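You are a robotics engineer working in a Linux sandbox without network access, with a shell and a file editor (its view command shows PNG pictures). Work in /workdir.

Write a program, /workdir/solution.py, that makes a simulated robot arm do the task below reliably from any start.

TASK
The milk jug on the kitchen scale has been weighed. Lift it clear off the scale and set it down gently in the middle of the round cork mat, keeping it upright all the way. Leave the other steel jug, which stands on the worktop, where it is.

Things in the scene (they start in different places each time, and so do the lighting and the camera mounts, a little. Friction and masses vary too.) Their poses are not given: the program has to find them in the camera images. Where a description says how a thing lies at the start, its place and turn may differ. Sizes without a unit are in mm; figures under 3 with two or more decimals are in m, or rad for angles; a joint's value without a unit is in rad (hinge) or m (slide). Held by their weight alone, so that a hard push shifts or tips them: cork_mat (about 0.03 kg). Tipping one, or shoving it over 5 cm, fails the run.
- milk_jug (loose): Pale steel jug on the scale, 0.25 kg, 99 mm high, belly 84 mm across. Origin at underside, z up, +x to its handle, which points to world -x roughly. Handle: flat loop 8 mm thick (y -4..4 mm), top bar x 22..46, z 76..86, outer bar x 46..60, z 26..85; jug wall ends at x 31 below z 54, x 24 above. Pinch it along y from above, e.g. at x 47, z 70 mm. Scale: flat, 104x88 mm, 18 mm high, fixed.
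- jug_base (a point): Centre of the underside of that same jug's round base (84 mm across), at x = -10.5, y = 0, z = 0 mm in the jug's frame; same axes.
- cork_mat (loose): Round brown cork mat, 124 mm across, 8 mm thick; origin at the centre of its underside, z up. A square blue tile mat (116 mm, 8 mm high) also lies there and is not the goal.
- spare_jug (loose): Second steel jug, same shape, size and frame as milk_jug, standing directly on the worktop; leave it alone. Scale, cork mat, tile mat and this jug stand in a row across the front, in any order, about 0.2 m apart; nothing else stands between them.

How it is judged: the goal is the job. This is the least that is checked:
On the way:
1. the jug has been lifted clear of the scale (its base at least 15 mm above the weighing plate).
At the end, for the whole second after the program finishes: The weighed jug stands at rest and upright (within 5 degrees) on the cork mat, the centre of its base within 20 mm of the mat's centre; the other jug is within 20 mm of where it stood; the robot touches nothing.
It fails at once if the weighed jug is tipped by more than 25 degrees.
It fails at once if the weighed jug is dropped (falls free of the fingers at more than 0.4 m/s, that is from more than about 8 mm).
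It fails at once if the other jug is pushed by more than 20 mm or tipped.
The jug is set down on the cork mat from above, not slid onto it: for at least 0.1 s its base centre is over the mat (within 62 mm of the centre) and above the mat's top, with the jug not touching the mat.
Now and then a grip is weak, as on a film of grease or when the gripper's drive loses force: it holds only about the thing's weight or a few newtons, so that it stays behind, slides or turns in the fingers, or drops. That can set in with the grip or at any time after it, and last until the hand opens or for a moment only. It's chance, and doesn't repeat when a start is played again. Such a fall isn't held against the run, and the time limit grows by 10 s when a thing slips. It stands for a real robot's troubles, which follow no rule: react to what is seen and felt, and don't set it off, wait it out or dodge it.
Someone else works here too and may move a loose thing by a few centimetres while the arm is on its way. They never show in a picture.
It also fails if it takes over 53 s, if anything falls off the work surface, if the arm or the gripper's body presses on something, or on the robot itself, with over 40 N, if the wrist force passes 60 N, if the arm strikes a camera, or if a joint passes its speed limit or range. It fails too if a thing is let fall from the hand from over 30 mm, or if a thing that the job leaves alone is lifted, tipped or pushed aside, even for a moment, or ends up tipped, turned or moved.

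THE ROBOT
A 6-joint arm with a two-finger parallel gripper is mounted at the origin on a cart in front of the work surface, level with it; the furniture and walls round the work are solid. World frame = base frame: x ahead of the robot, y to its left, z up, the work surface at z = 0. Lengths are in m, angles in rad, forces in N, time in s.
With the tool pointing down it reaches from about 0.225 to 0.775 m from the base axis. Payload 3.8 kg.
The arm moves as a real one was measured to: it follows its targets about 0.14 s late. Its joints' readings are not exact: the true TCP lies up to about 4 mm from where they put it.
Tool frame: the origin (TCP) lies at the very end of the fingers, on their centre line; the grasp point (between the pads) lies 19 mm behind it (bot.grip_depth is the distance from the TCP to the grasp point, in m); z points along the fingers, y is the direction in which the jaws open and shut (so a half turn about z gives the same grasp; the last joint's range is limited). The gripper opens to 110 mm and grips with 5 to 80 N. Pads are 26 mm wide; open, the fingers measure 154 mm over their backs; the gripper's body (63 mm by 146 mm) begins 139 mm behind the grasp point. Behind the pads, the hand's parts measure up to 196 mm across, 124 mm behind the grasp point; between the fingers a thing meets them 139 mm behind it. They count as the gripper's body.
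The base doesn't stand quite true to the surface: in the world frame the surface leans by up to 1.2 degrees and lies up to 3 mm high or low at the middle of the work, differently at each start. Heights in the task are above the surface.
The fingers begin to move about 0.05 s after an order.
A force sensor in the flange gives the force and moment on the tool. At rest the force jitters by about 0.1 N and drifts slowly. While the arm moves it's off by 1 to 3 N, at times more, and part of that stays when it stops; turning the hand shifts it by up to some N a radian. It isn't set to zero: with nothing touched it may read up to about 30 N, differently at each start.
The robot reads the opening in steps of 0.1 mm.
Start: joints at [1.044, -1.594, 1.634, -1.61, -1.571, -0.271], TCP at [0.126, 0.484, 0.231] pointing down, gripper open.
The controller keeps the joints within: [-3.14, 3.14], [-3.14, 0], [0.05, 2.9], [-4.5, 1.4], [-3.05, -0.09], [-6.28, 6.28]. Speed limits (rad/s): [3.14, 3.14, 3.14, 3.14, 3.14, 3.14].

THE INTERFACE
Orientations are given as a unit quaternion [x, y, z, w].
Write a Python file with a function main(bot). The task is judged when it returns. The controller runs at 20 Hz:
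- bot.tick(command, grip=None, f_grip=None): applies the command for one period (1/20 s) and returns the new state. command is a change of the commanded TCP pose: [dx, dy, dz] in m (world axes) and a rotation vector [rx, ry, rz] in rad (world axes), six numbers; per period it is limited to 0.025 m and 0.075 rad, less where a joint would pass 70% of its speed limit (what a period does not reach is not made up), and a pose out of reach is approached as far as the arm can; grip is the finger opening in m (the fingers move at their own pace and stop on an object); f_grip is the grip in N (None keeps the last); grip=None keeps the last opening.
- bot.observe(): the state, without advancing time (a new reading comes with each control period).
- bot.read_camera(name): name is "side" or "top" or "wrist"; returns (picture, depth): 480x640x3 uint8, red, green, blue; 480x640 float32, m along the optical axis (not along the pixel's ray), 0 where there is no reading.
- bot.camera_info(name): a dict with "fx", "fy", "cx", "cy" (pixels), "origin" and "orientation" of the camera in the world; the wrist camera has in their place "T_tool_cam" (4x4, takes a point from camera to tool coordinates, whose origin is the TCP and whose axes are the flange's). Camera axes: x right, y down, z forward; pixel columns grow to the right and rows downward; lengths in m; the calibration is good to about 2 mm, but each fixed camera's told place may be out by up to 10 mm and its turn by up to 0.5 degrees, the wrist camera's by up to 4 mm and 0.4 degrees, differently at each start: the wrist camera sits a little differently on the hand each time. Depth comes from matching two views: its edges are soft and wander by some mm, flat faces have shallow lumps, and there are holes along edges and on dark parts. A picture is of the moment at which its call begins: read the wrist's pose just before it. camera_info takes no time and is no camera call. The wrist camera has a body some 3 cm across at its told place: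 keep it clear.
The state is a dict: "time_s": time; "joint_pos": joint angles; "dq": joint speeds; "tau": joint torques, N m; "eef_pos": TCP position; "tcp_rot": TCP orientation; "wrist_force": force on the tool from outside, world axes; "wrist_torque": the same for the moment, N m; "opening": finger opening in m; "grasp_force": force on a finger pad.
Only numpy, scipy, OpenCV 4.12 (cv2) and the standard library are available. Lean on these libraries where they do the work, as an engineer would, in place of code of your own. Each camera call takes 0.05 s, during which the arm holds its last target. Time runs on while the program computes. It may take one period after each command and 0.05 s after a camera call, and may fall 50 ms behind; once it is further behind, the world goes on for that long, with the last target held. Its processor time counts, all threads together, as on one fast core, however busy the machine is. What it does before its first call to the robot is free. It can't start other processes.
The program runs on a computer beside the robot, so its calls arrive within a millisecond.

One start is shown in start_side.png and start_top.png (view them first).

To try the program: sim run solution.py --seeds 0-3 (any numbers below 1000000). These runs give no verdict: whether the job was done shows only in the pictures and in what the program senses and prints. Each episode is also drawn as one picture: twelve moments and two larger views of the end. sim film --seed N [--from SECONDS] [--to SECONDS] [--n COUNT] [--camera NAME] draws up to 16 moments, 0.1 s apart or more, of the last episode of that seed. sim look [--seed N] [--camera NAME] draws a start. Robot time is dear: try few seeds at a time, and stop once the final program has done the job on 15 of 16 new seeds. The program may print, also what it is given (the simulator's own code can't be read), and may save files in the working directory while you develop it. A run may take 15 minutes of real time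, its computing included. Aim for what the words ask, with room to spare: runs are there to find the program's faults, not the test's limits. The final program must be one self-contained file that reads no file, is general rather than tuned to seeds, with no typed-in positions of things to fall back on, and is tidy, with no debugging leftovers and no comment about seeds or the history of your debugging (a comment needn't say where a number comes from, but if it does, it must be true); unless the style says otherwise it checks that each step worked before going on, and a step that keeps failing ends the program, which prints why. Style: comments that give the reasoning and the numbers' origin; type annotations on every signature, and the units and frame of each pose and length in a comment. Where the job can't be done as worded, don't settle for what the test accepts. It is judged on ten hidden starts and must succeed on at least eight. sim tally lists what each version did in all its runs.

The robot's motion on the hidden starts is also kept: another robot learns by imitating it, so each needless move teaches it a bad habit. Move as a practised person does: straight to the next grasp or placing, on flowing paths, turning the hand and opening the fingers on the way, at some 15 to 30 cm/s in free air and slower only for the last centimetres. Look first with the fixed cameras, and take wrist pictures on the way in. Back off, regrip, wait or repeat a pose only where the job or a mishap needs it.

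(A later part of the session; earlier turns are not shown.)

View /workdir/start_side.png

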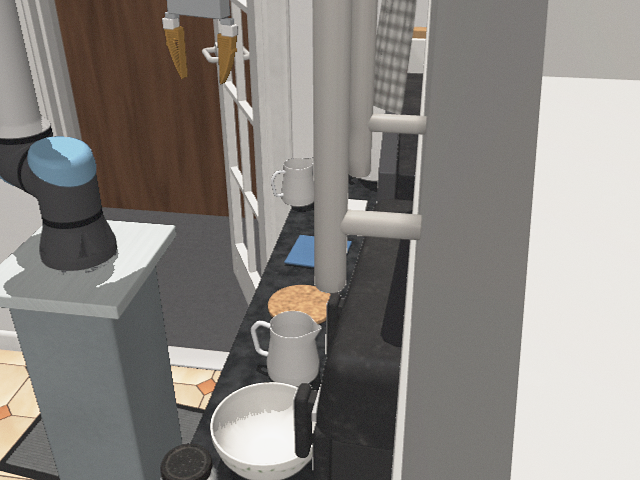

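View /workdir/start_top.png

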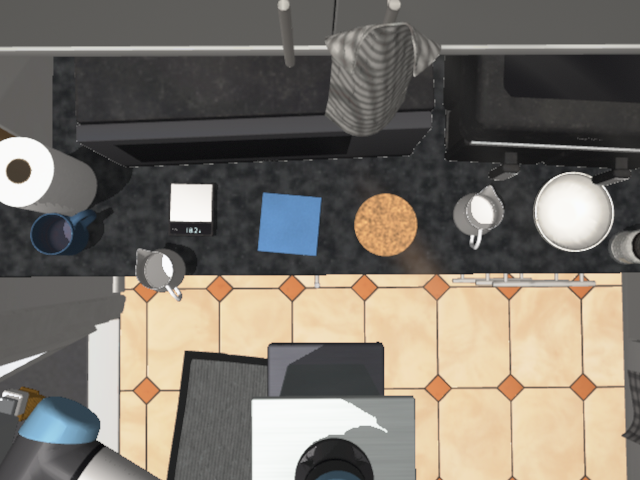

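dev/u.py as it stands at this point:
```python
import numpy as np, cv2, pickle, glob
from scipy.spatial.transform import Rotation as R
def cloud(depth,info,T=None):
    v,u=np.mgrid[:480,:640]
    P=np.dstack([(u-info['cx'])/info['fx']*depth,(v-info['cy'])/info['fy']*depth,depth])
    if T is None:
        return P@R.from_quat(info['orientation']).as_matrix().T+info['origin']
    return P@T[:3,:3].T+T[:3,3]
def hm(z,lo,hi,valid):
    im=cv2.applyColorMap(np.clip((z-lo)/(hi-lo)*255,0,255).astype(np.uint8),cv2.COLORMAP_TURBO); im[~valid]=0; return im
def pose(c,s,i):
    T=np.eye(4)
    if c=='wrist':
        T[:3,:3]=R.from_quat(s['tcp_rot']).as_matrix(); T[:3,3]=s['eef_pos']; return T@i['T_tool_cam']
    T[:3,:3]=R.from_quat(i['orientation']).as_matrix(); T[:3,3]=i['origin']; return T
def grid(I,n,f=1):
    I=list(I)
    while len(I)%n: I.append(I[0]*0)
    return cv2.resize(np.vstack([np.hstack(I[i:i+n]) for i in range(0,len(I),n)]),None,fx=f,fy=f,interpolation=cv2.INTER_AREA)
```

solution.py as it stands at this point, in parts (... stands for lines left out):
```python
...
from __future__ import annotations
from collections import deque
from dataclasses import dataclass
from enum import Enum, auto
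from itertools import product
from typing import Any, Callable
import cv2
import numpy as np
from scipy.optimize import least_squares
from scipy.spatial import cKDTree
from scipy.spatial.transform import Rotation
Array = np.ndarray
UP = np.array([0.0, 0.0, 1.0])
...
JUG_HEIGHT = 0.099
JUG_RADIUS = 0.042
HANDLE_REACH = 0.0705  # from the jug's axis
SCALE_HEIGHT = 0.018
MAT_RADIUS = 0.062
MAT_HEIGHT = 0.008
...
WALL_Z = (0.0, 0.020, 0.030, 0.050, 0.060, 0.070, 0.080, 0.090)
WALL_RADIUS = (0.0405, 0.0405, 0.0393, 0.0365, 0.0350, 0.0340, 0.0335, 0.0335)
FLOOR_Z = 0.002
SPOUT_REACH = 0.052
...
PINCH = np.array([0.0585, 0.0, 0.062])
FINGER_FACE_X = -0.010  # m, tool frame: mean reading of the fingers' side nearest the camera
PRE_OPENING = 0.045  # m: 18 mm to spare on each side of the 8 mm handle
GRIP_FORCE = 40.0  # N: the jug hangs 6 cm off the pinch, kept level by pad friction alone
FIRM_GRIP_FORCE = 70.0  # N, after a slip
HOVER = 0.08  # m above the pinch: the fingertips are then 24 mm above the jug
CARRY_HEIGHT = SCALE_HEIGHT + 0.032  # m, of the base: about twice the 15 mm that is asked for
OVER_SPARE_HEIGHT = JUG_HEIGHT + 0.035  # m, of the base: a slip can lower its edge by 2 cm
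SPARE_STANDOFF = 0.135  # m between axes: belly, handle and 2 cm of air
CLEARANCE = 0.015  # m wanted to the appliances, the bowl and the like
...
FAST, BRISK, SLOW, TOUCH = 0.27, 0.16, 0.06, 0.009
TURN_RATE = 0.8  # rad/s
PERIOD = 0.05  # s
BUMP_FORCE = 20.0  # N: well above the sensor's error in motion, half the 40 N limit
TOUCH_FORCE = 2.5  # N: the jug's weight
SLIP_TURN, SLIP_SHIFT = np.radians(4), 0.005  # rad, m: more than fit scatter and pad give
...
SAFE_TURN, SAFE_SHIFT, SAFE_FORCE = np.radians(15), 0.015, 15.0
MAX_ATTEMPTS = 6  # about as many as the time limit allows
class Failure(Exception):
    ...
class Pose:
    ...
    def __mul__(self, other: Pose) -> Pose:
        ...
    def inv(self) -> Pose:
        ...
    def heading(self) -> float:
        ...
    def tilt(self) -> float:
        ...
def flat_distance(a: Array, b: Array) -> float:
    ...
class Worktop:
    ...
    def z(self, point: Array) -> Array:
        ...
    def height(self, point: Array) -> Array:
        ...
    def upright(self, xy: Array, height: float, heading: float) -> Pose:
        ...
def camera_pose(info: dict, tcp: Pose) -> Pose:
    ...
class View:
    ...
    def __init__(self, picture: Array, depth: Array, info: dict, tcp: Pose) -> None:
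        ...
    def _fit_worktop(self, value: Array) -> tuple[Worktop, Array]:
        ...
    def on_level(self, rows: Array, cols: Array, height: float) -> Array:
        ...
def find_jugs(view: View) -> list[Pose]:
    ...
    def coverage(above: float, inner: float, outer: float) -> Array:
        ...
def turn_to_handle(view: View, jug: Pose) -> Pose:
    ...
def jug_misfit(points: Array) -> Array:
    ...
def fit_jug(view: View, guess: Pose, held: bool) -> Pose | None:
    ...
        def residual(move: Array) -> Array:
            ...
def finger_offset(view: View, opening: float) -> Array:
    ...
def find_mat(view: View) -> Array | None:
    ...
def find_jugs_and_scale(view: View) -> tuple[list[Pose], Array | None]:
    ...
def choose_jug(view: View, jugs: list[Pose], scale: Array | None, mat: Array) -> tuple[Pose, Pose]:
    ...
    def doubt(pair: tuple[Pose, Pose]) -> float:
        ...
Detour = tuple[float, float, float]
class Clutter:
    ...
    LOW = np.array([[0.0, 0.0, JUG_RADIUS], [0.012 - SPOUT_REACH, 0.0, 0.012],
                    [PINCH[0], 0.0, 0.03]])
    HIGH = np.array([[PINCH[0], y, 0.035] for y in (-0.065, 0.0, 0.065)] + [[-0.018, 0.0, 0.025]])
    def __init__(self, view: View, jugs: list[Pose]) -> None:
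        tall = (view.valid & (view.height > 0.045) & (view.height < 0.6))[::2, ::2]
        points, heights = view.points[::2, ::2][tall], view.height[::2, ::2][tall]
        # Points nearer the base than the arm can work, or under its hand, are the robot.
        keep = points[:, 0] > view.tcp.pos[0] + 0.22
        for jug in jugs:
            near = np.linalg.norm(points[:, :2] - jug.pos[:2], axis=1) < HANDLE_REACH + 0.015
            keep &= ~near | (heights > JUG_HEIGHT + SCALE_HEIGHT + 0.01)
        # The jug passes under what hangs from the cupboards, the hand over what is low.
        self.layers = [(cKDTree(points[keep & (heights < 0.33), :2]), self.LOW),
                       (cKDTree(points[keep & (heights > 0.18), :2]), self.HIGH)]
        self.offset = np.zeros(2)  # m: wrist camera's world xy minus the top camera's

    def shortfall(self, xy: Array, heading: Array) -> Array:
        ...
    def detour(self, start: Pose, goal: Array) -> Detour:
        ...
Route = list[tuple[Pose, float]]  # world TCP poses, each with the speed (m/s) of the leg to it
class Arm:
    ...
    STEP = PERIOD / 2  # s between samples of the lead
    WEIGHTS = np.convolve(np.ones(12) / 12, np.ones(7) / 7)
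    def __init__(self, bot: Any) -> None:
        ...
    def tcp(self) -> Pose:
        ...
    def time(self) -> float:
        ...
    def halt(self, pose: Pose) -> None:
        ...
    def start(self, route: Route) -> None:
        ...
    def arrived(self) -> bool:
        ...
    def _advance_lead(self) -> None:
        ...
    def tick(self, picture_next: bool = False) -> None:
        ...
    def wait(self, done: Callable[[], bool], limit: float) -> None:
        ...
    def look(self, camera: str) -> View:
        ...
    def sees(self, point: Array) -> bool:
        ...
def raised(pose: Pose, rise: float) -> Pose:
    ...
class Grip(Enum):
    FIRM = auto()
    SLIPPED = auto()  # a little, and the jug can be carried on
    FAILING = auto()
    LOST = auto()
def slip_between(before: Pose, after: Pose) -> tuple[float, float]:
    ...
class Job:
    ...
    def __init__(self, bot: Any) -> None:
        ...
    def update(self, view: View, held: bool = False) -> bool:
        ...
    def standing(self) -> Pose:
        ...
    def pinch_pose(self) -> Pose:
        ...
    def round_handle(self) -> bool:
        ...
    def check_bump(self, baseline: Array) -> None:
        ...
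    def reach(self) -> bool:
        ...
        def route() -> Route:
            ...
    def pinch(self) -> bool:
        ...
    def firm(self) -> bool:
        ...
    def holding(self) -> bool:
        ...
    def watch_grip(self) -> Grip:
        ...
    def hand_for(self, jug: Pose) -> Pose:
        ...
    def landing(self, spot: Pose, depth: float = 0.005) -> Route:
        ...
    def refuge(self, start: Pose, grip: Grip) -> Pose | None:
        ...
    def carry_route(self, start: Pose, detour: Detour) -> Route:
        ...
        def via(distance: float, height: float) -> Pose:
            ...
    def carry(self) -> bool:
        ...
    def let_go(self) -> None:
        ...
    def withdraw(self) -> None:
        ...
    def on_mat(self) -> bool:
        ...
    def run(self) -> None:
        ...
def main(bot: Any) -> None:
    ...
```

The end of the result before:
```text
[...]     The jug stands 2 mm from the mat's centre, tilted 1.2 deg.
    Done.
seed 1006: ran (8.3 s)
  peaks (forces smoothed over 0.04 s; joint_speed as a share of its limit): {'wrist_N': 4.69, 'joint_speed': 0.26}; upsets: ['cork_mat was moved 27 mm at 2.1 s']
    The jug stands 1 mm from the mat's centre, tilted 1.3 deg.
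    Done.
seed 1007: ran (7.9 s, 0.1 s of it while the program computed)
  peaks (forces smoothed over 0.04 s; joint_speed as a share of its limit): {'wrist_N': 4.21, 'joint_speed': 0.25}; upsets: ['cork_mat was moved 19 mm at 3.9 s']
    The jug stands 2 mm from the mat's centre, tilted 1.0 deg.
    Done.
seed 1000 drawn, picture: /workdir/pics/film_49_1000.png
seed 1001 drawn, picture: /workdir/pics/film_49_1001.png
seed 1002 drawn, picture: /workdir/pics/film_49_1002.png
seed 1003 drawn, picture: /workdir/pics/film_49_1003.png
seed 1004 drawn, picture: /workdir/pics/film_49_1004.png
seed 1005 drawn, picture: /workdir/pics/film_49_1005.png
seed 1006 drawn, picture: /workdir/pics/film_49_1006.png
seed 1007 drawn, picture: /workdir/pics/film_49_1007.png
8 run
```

```bash
cd /workdir; sed -i 's/# Points nearer the base than the arm can work, or under its hand, are the robot./# Leave out the robot itself, which at the start ends within 0.22 m ahead of its TCP./' solution.py; sim run solution.py --seeds 1008-1015 | grep -v -e printed -e drawn; python3 -c "
import sys; sys.path[:0]=['dev']
from u import *
I=[]
for s in range(1000,1016):
    im=cv2.imread(sorted(glob.glob(f'pics/film_*_{s}.png'))[-1]); b=im[675:]
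    a=np.hstack([b[20:260,170:430],b[90:330,620:1200]]).copy(); cv2.putText(a,str(s),(5,25),0,.8,(0,255,255),2); I.append(a)
cv2.imwrite('m.png',grid(I,2))"
```

View /workdir/m.png

```text
seed 1008: ran (8.96 s, 0.16 s of it while the program computed)
  peaks (forces smoothed over 0.04 s; joint_speed as a share of its limit): {'wrist_N': 7.51, 'joint_speed': 0.24}; upsets: ['cork_mat was moved 19 mm at 1.7 s']
    The jug stands 1 mm from the mat's centre, tilted 1.5 deg.
    Done.
seed 1009: ran (8.67 s, 0.23 s of it while the program computed)
  peaks (forces smoothed over 0.04 s; joint_speed as a share of its limit): {'wrist_N': 5.84, 'joint_speed': 0.28}; upsets: ['cork_mat was moved 32 mm at 3.0 s']
    The jug stands 2 mm from the mat's centre, tilted 1.4 deg.
    Done.
seed 1010: ran (9.05 s)
  peaks (forces smoothed over 0.04 s; joint_speed as a share of its limit): {'wrist_N': 4.78, 'joint_speed': 0.25}
    The scale is empty: taking the jug 0.12 m from it to be the weighed one.
    The jug stands 2 mm from the mat's centre, tilted 1.1 deg.
    Done.
seed 1011: ran (8.2 s)
  peaks (forces smoothed over 0.04 s; joint_speed as a share of its limit): {'wrist_N': 6.91, 'joint_speed': 0.24}; upsets: ['cork_mat was moved 32 mm at 2.7 s']
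    The jug stands 0 mm from the mat's centre, tilted 0.7 deg.
    Done.
seed 1012: ran (8.5 s)
  peaks (forces smoothed over 0.04 s; joint_speed as a share of its limit): {'wrist_N': 7.6, 'joint_speed': 0.27}
    The jug stands 1 mm from the mat's centre, tilted 0.8 deg.
    Done.
seed 1013: ran (8.51 s, 0.11 s of it while the program computed)
  peaks (forces smoothed over 0.04 s; joint_speed as a share of its limit): {'wrist_N': 4.22, 'joint_speed': 0.23}; upsets: ['cork_mat was moved 30 mm at 4.8 s']
    The jug stands 1 mm from the mat's centre, tilted 0.4 deg.
    Done.
seed 1014: ran (9.1 s, 0.05 s of it while the program computed)
  peaks (forces smoothed over 0.04 s; joint_speed as a share of its limit): {'wrist_N': 4.32, 'joint_speed': 0.25}
    The jug stands 3 mm from the mat's centre, tilted 0.8 deg.
    Done.
seed 1015: ran (6.8 s, 0.05 s of it while the program computed)
  peaks (forces smoothed over 0.04 s; joint_speed as a share of its limit): {'wrist_N': 5.1, 'joint_speed': 0.19}; upsets: ['cork_mat was moved 29 mm at 1.5 s']
    The jug stands 1 mm from the mat's centre, tilted 1.5 deg.
    Done.
8 run
```

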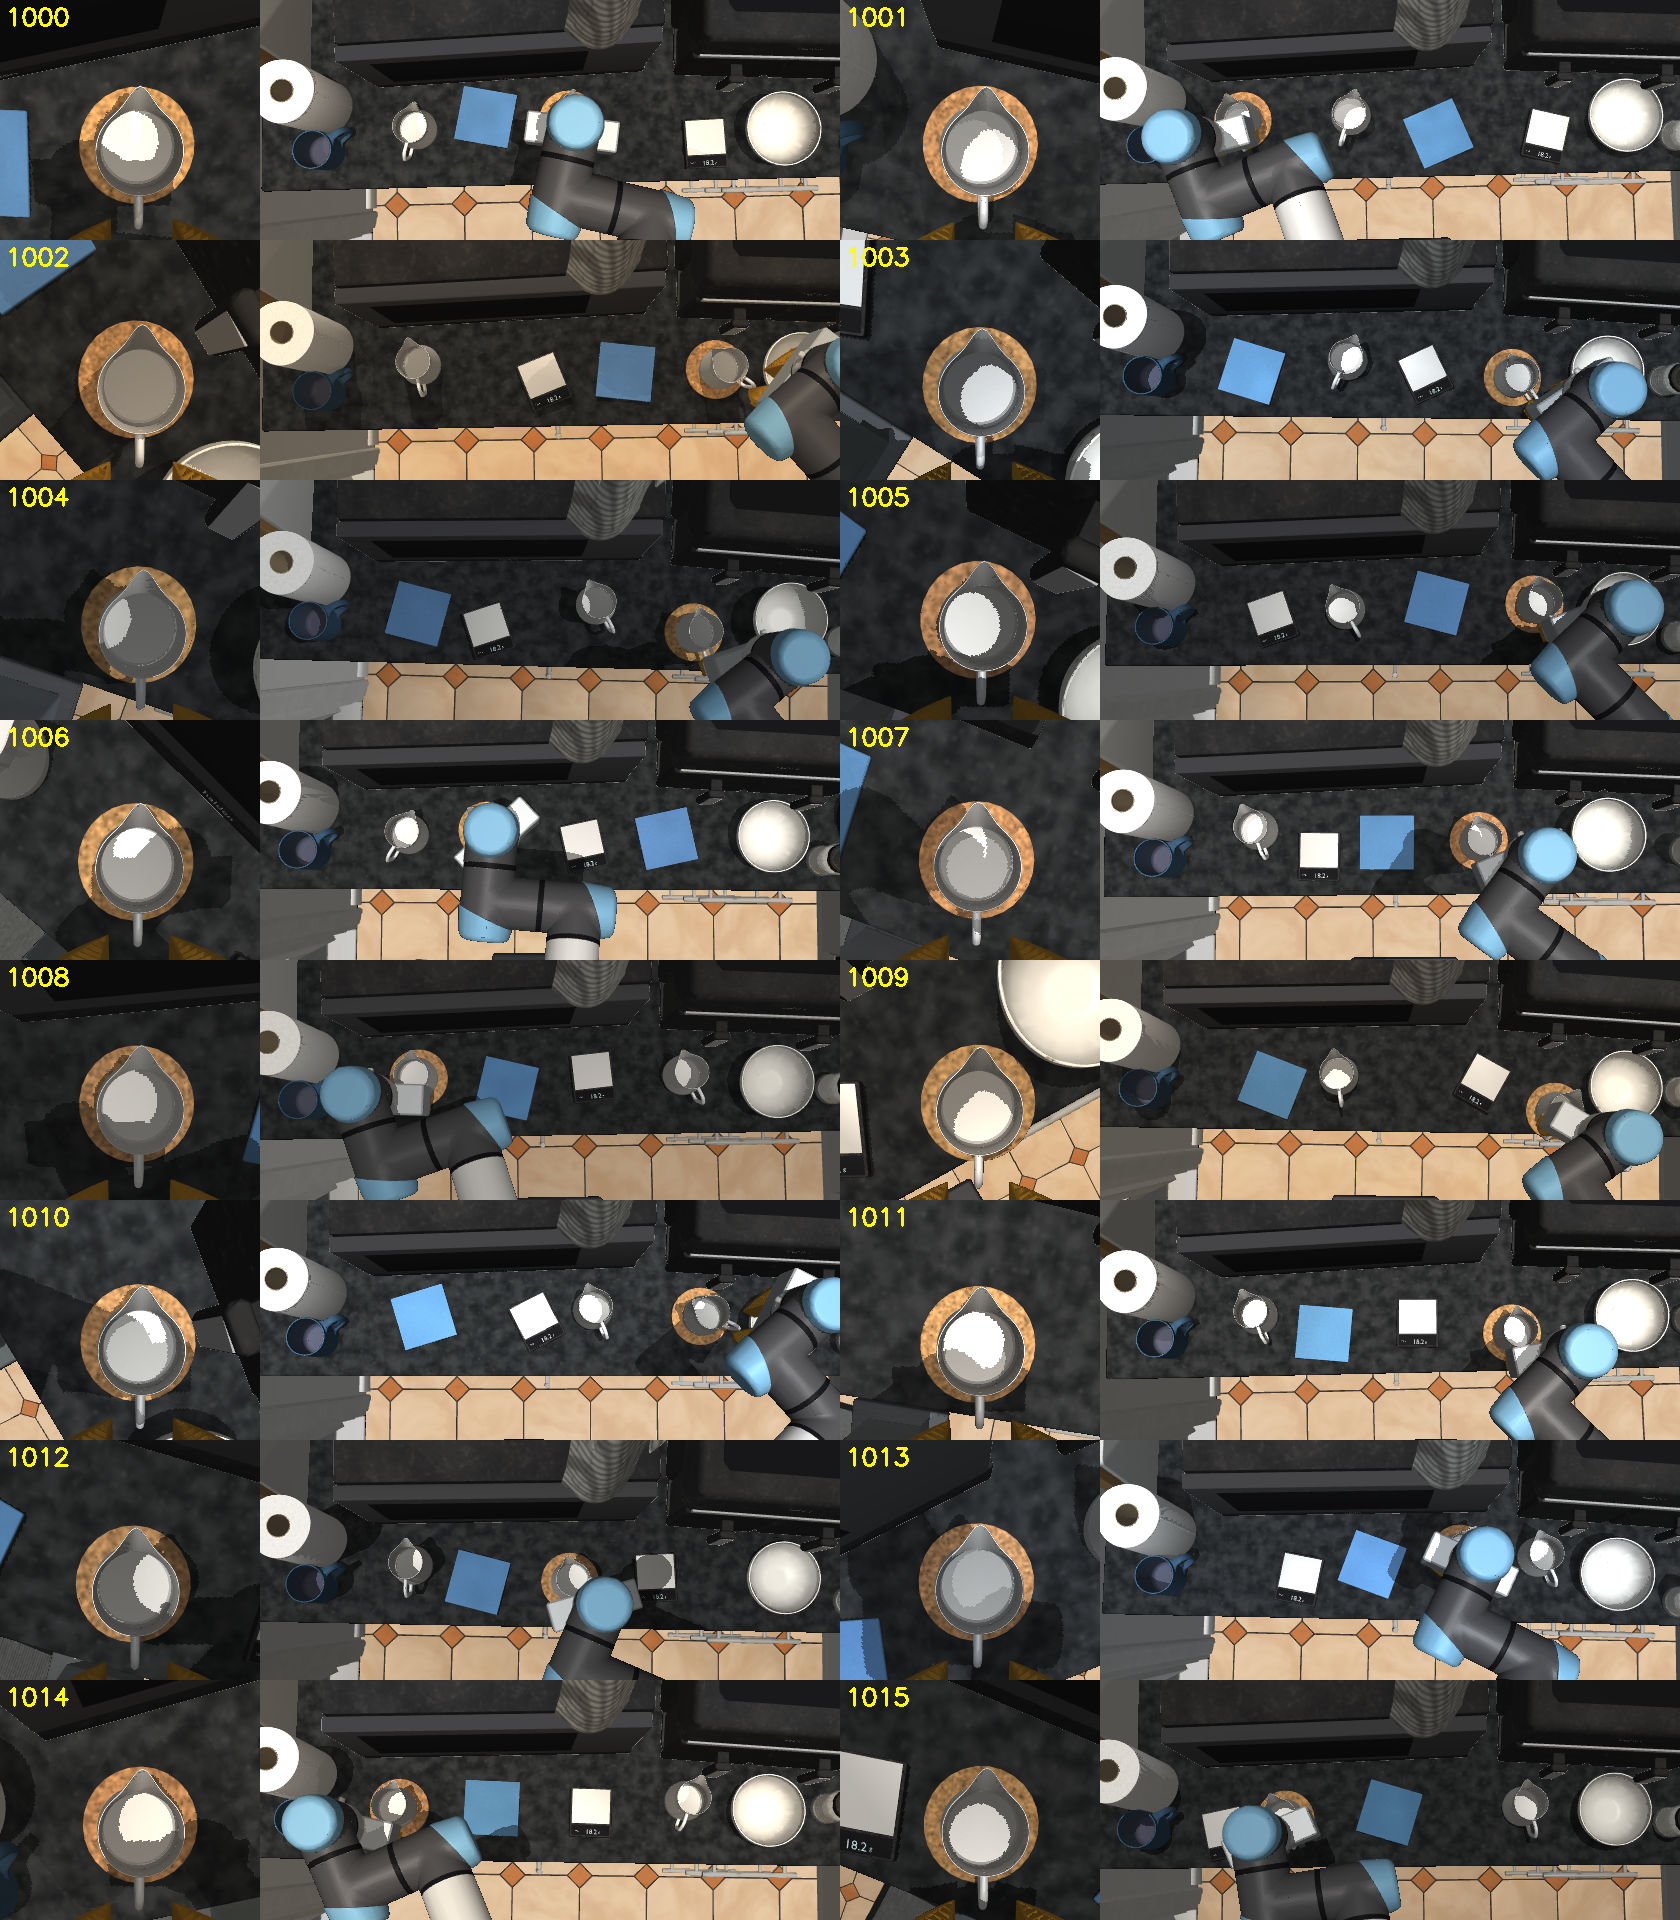

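```bash
cd /workdir; sim look --seed 1010 --camera top; sim film --seed 1002 --from 5.9 --to 7.0 --n 8 --camera wrist; python3 -c "
import sys,os; sys.path[:0]=['dev']
from u import *
a=cv2.imread(max(glob.glob('pics/look_*'),key=os.path.getmtime))[130:320]; b=cv2.imread(max(glob.glob('pics/part_*'),key=os.path.getmtime))
cv2.imwrite('m.png',np.vstack([cv2.resize(a,(1800,534)),cv2.resize(b,None,fx=1.5,fy=1.5)]))"; sim tally | tail -8
```

View /workdir/m.png

```text
picture: /workdir/pics/look_130.png
picture: /workdir/pics/part_3_1002.png
version 8, dev/exp.py: 1 runs, on seeds 17; peak wrist force 20 N, highest fall 1 mm, largest shift of a thing to be left alone 0 mm
version 9, dev/empty.py: 1 runs, on seeds 1; peak wrist force 0 N, highest fall 0 mm, largest shift of a thing to be left alone 0 mm
version 10, dev/wrap_weak.py: 1 runs, on seeds 201; peak wrist force 6 N, highest fall 0 mm, largest shift of a thing to be left alone 0 mm
version 11, dev/wrap_drop.py: 1 runs, on seeds 200; peak wrist force 8 N, highest fall 24 mm, largest shift of a thing to be left alone 0 mm
version 12, dev/exp2.py: 1 runs, on seeds 201; peak wrist force 5 N, highest fall 0 mm, largest shift of a thing to be left alone 0 mm
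version 13, dev/wrap_weak.py: 2 runs, on seeds 203,207; peak wrist force 7 N, highest fall 0 mm, largest shift of a thing to be left alone 0 mm
version 14, solution.py: 8 runs, on seeds 1000-1007; peak wrist force 6 N, highest fall 0 mm, largest shift of a thing to be left alone 0 mm
version 15, solution.py as it stands: 8 runs, on seeds 1008-1015; peak wrist force 8 N, highest fall 0 mm, largest shift of a thing to be left alone 0 mm
```

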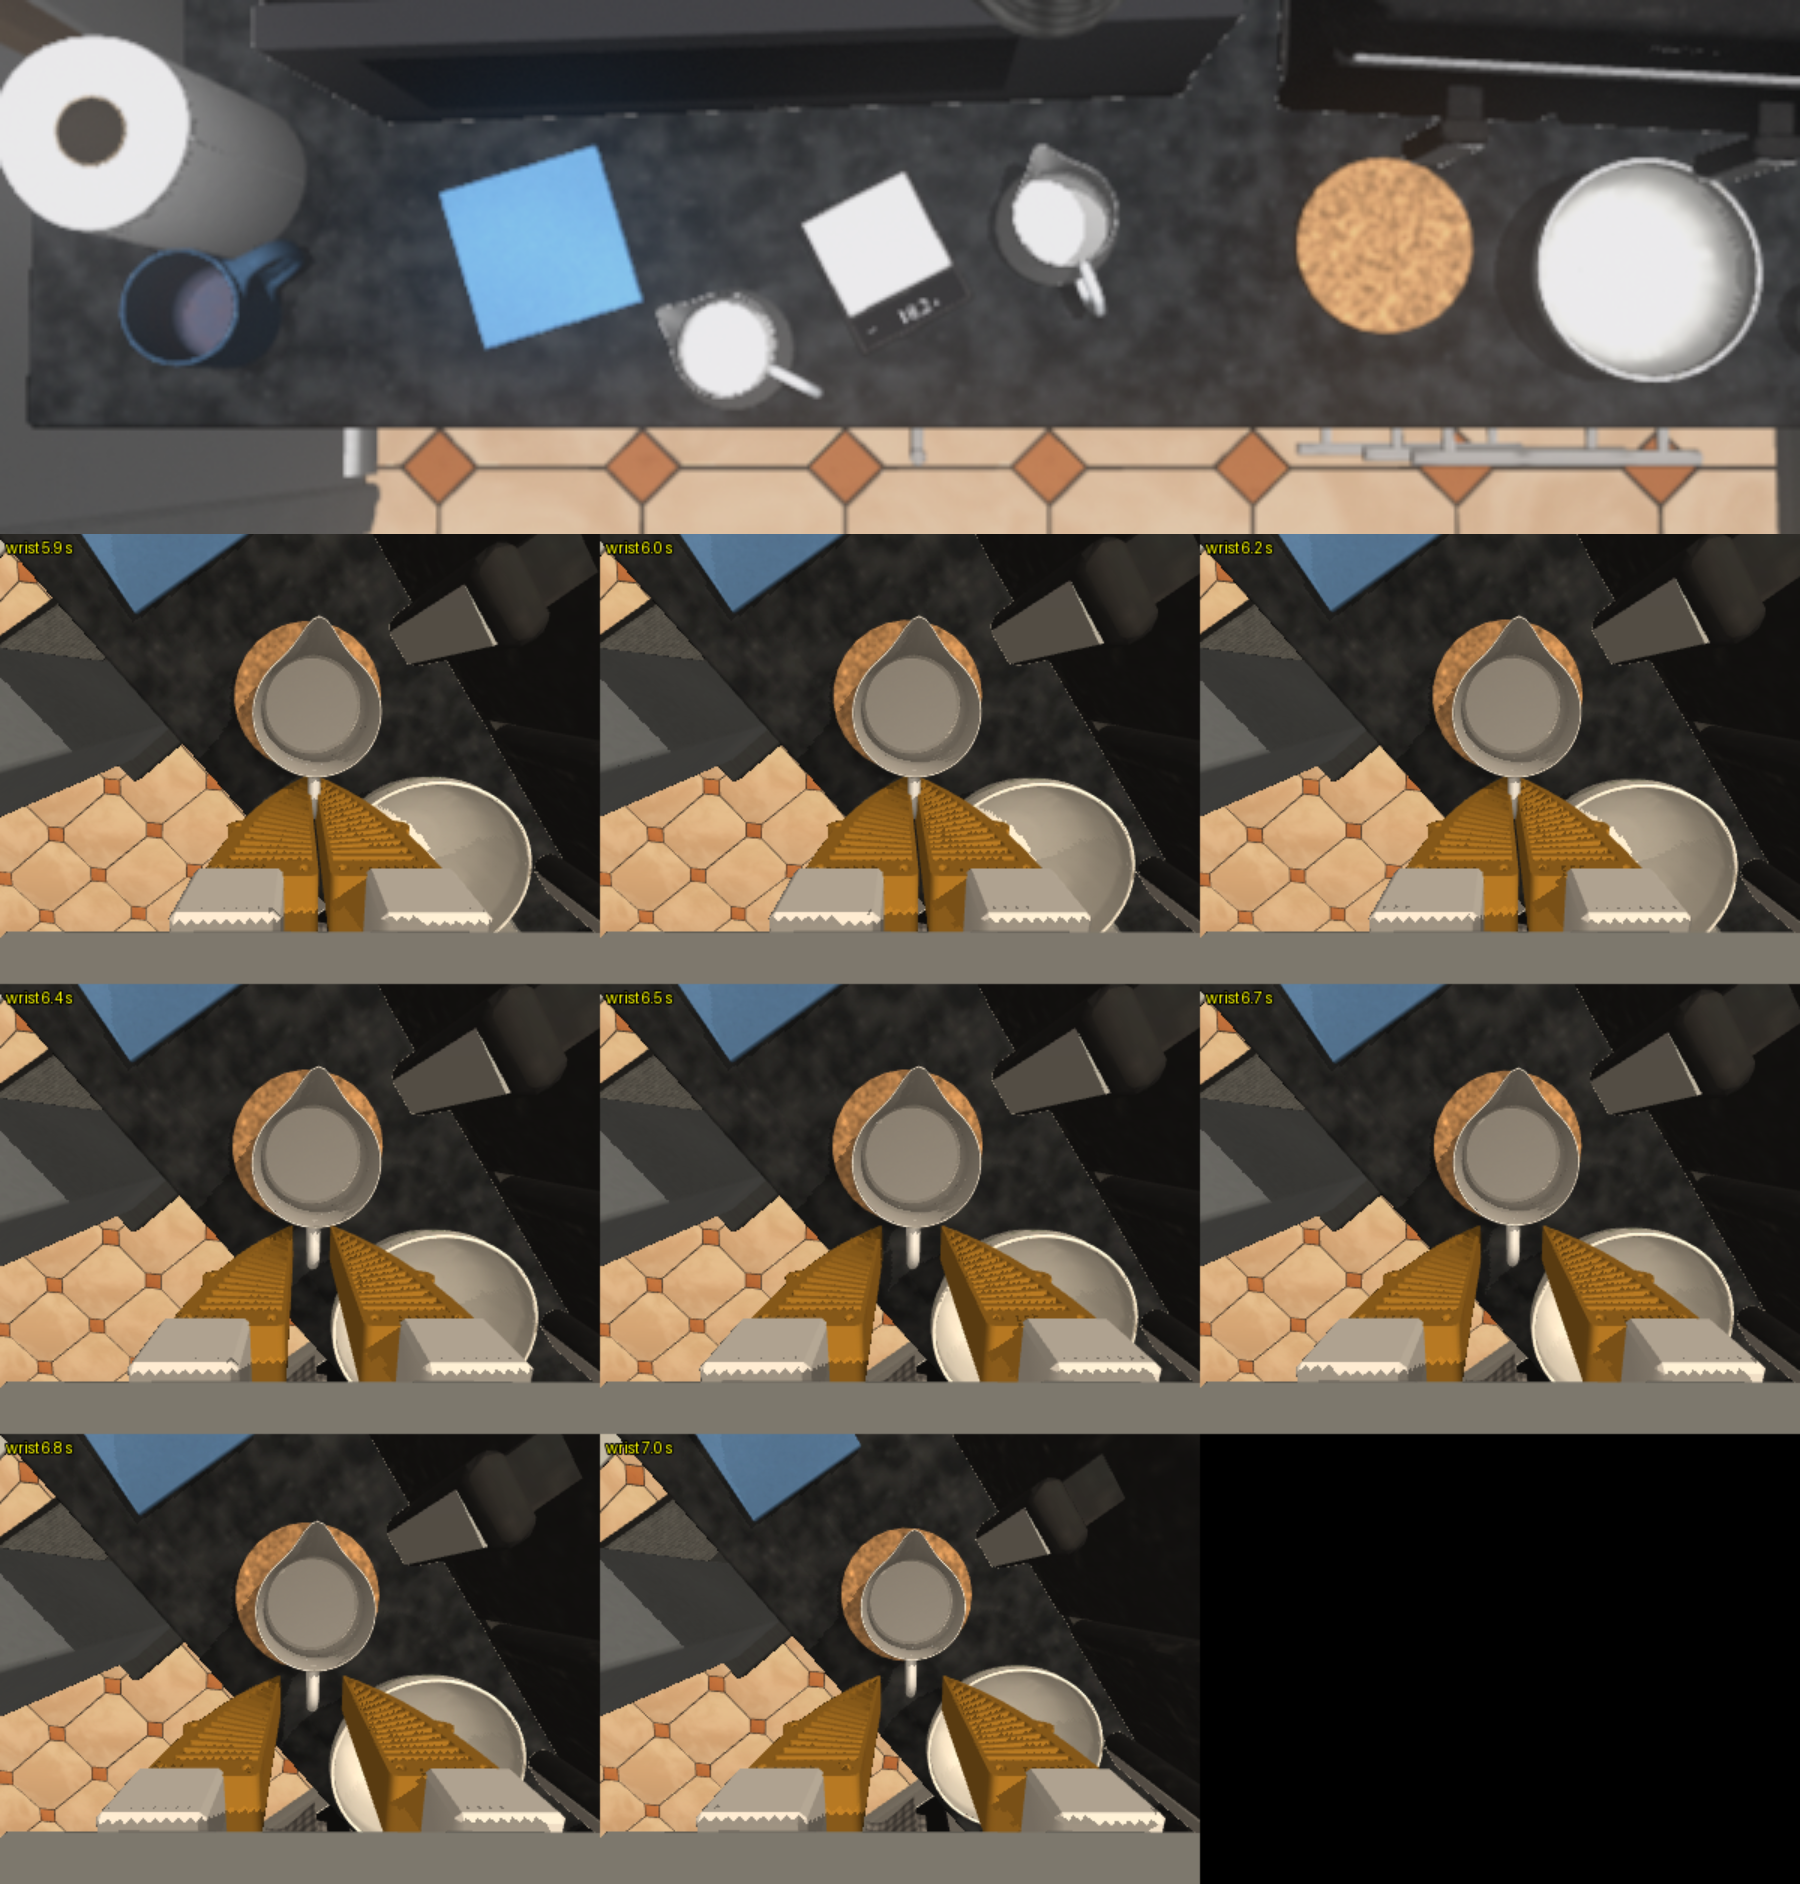

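```bash
cd /workdir; sim tally; rm -f m.png m2.png; rm -rf __pycache__ dev/*.pkl dev/old; grep -n -i -e seed -e "open(" -e DBG solution.py; wc -l solution.py
```

```text
versions 1-3: 14 runs
version 4, dev/probe4.py: 1 runs, on seeds 17; peak wrist force 2 N, highest fall 0 mm, largest shift of a thing to be left alone 0 mm
version 5, dev/wrap.py: 8 runs, on seeds 0,7,17,23,31,85,89; peak wrist force 11 N, highest fall 755 mm, largest shift of a thing to be left alone 2 mm
version 6, dev/wrap.py: 10 runs, on seeds 17,23,200-207; peak wrist force 12 N, highest fall 0 mm, largest shift of a thing to be left alone 0 mm
version 7, dev/exp.py: 1 runs, on seeds 23; peak wrist force 4 N, highest fall 0 mm, largest shift of a thing to be left alone 0 mm
version 8, dev/exp.py: 1 runs, on seeds 17; peak wrist force 20 N, highest fall 1 mm, largest shift of a thing to be left alone 0 mm
version 9, dev/empty.py: 1 runs, on seeds 1; peak wrist force 0 N, highest fall 0 mm, largest shift of a thing to be left alone 0 mm
version 10, dev/wrap_weak.py: 1 runs, on seeds 201; peak wrist force 6 N, highest fall 0 mm, largest shift of a thing to be left alone 0 mm
version 11, dev/wrap_drop.py: 1 runs, on seeds 200; peak wrist force 8 N, highest fall 24 mm, largest shift of a thing to be left alone 0 mm
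version 12, dev/exp2.py: 1 runs, on seeds 201; peak wrist force 5 N, highest fall 0 mm, largest shift of a thing to be left alone 0 mm
version 13, dev/wrap_weak.py: 2 runs, on seeds 203,207; peak wrist force 7 N, highest fall 0 mm, largest shift of a thing to be left alone 0 mm
version 14, solution.py: 8 runs, on seeds 1000-1007; peak wrist force 6 N, highest fall 0 mm, largest shift of a thing to be left alone 0 mm
version 15, solution.py as it stands: 8 runs, on seeds 1008-1015; peak wrist force 8 N, highest fall 0 mm, largest shift of a thing to be left alone 0 mm
871 solution.py
```

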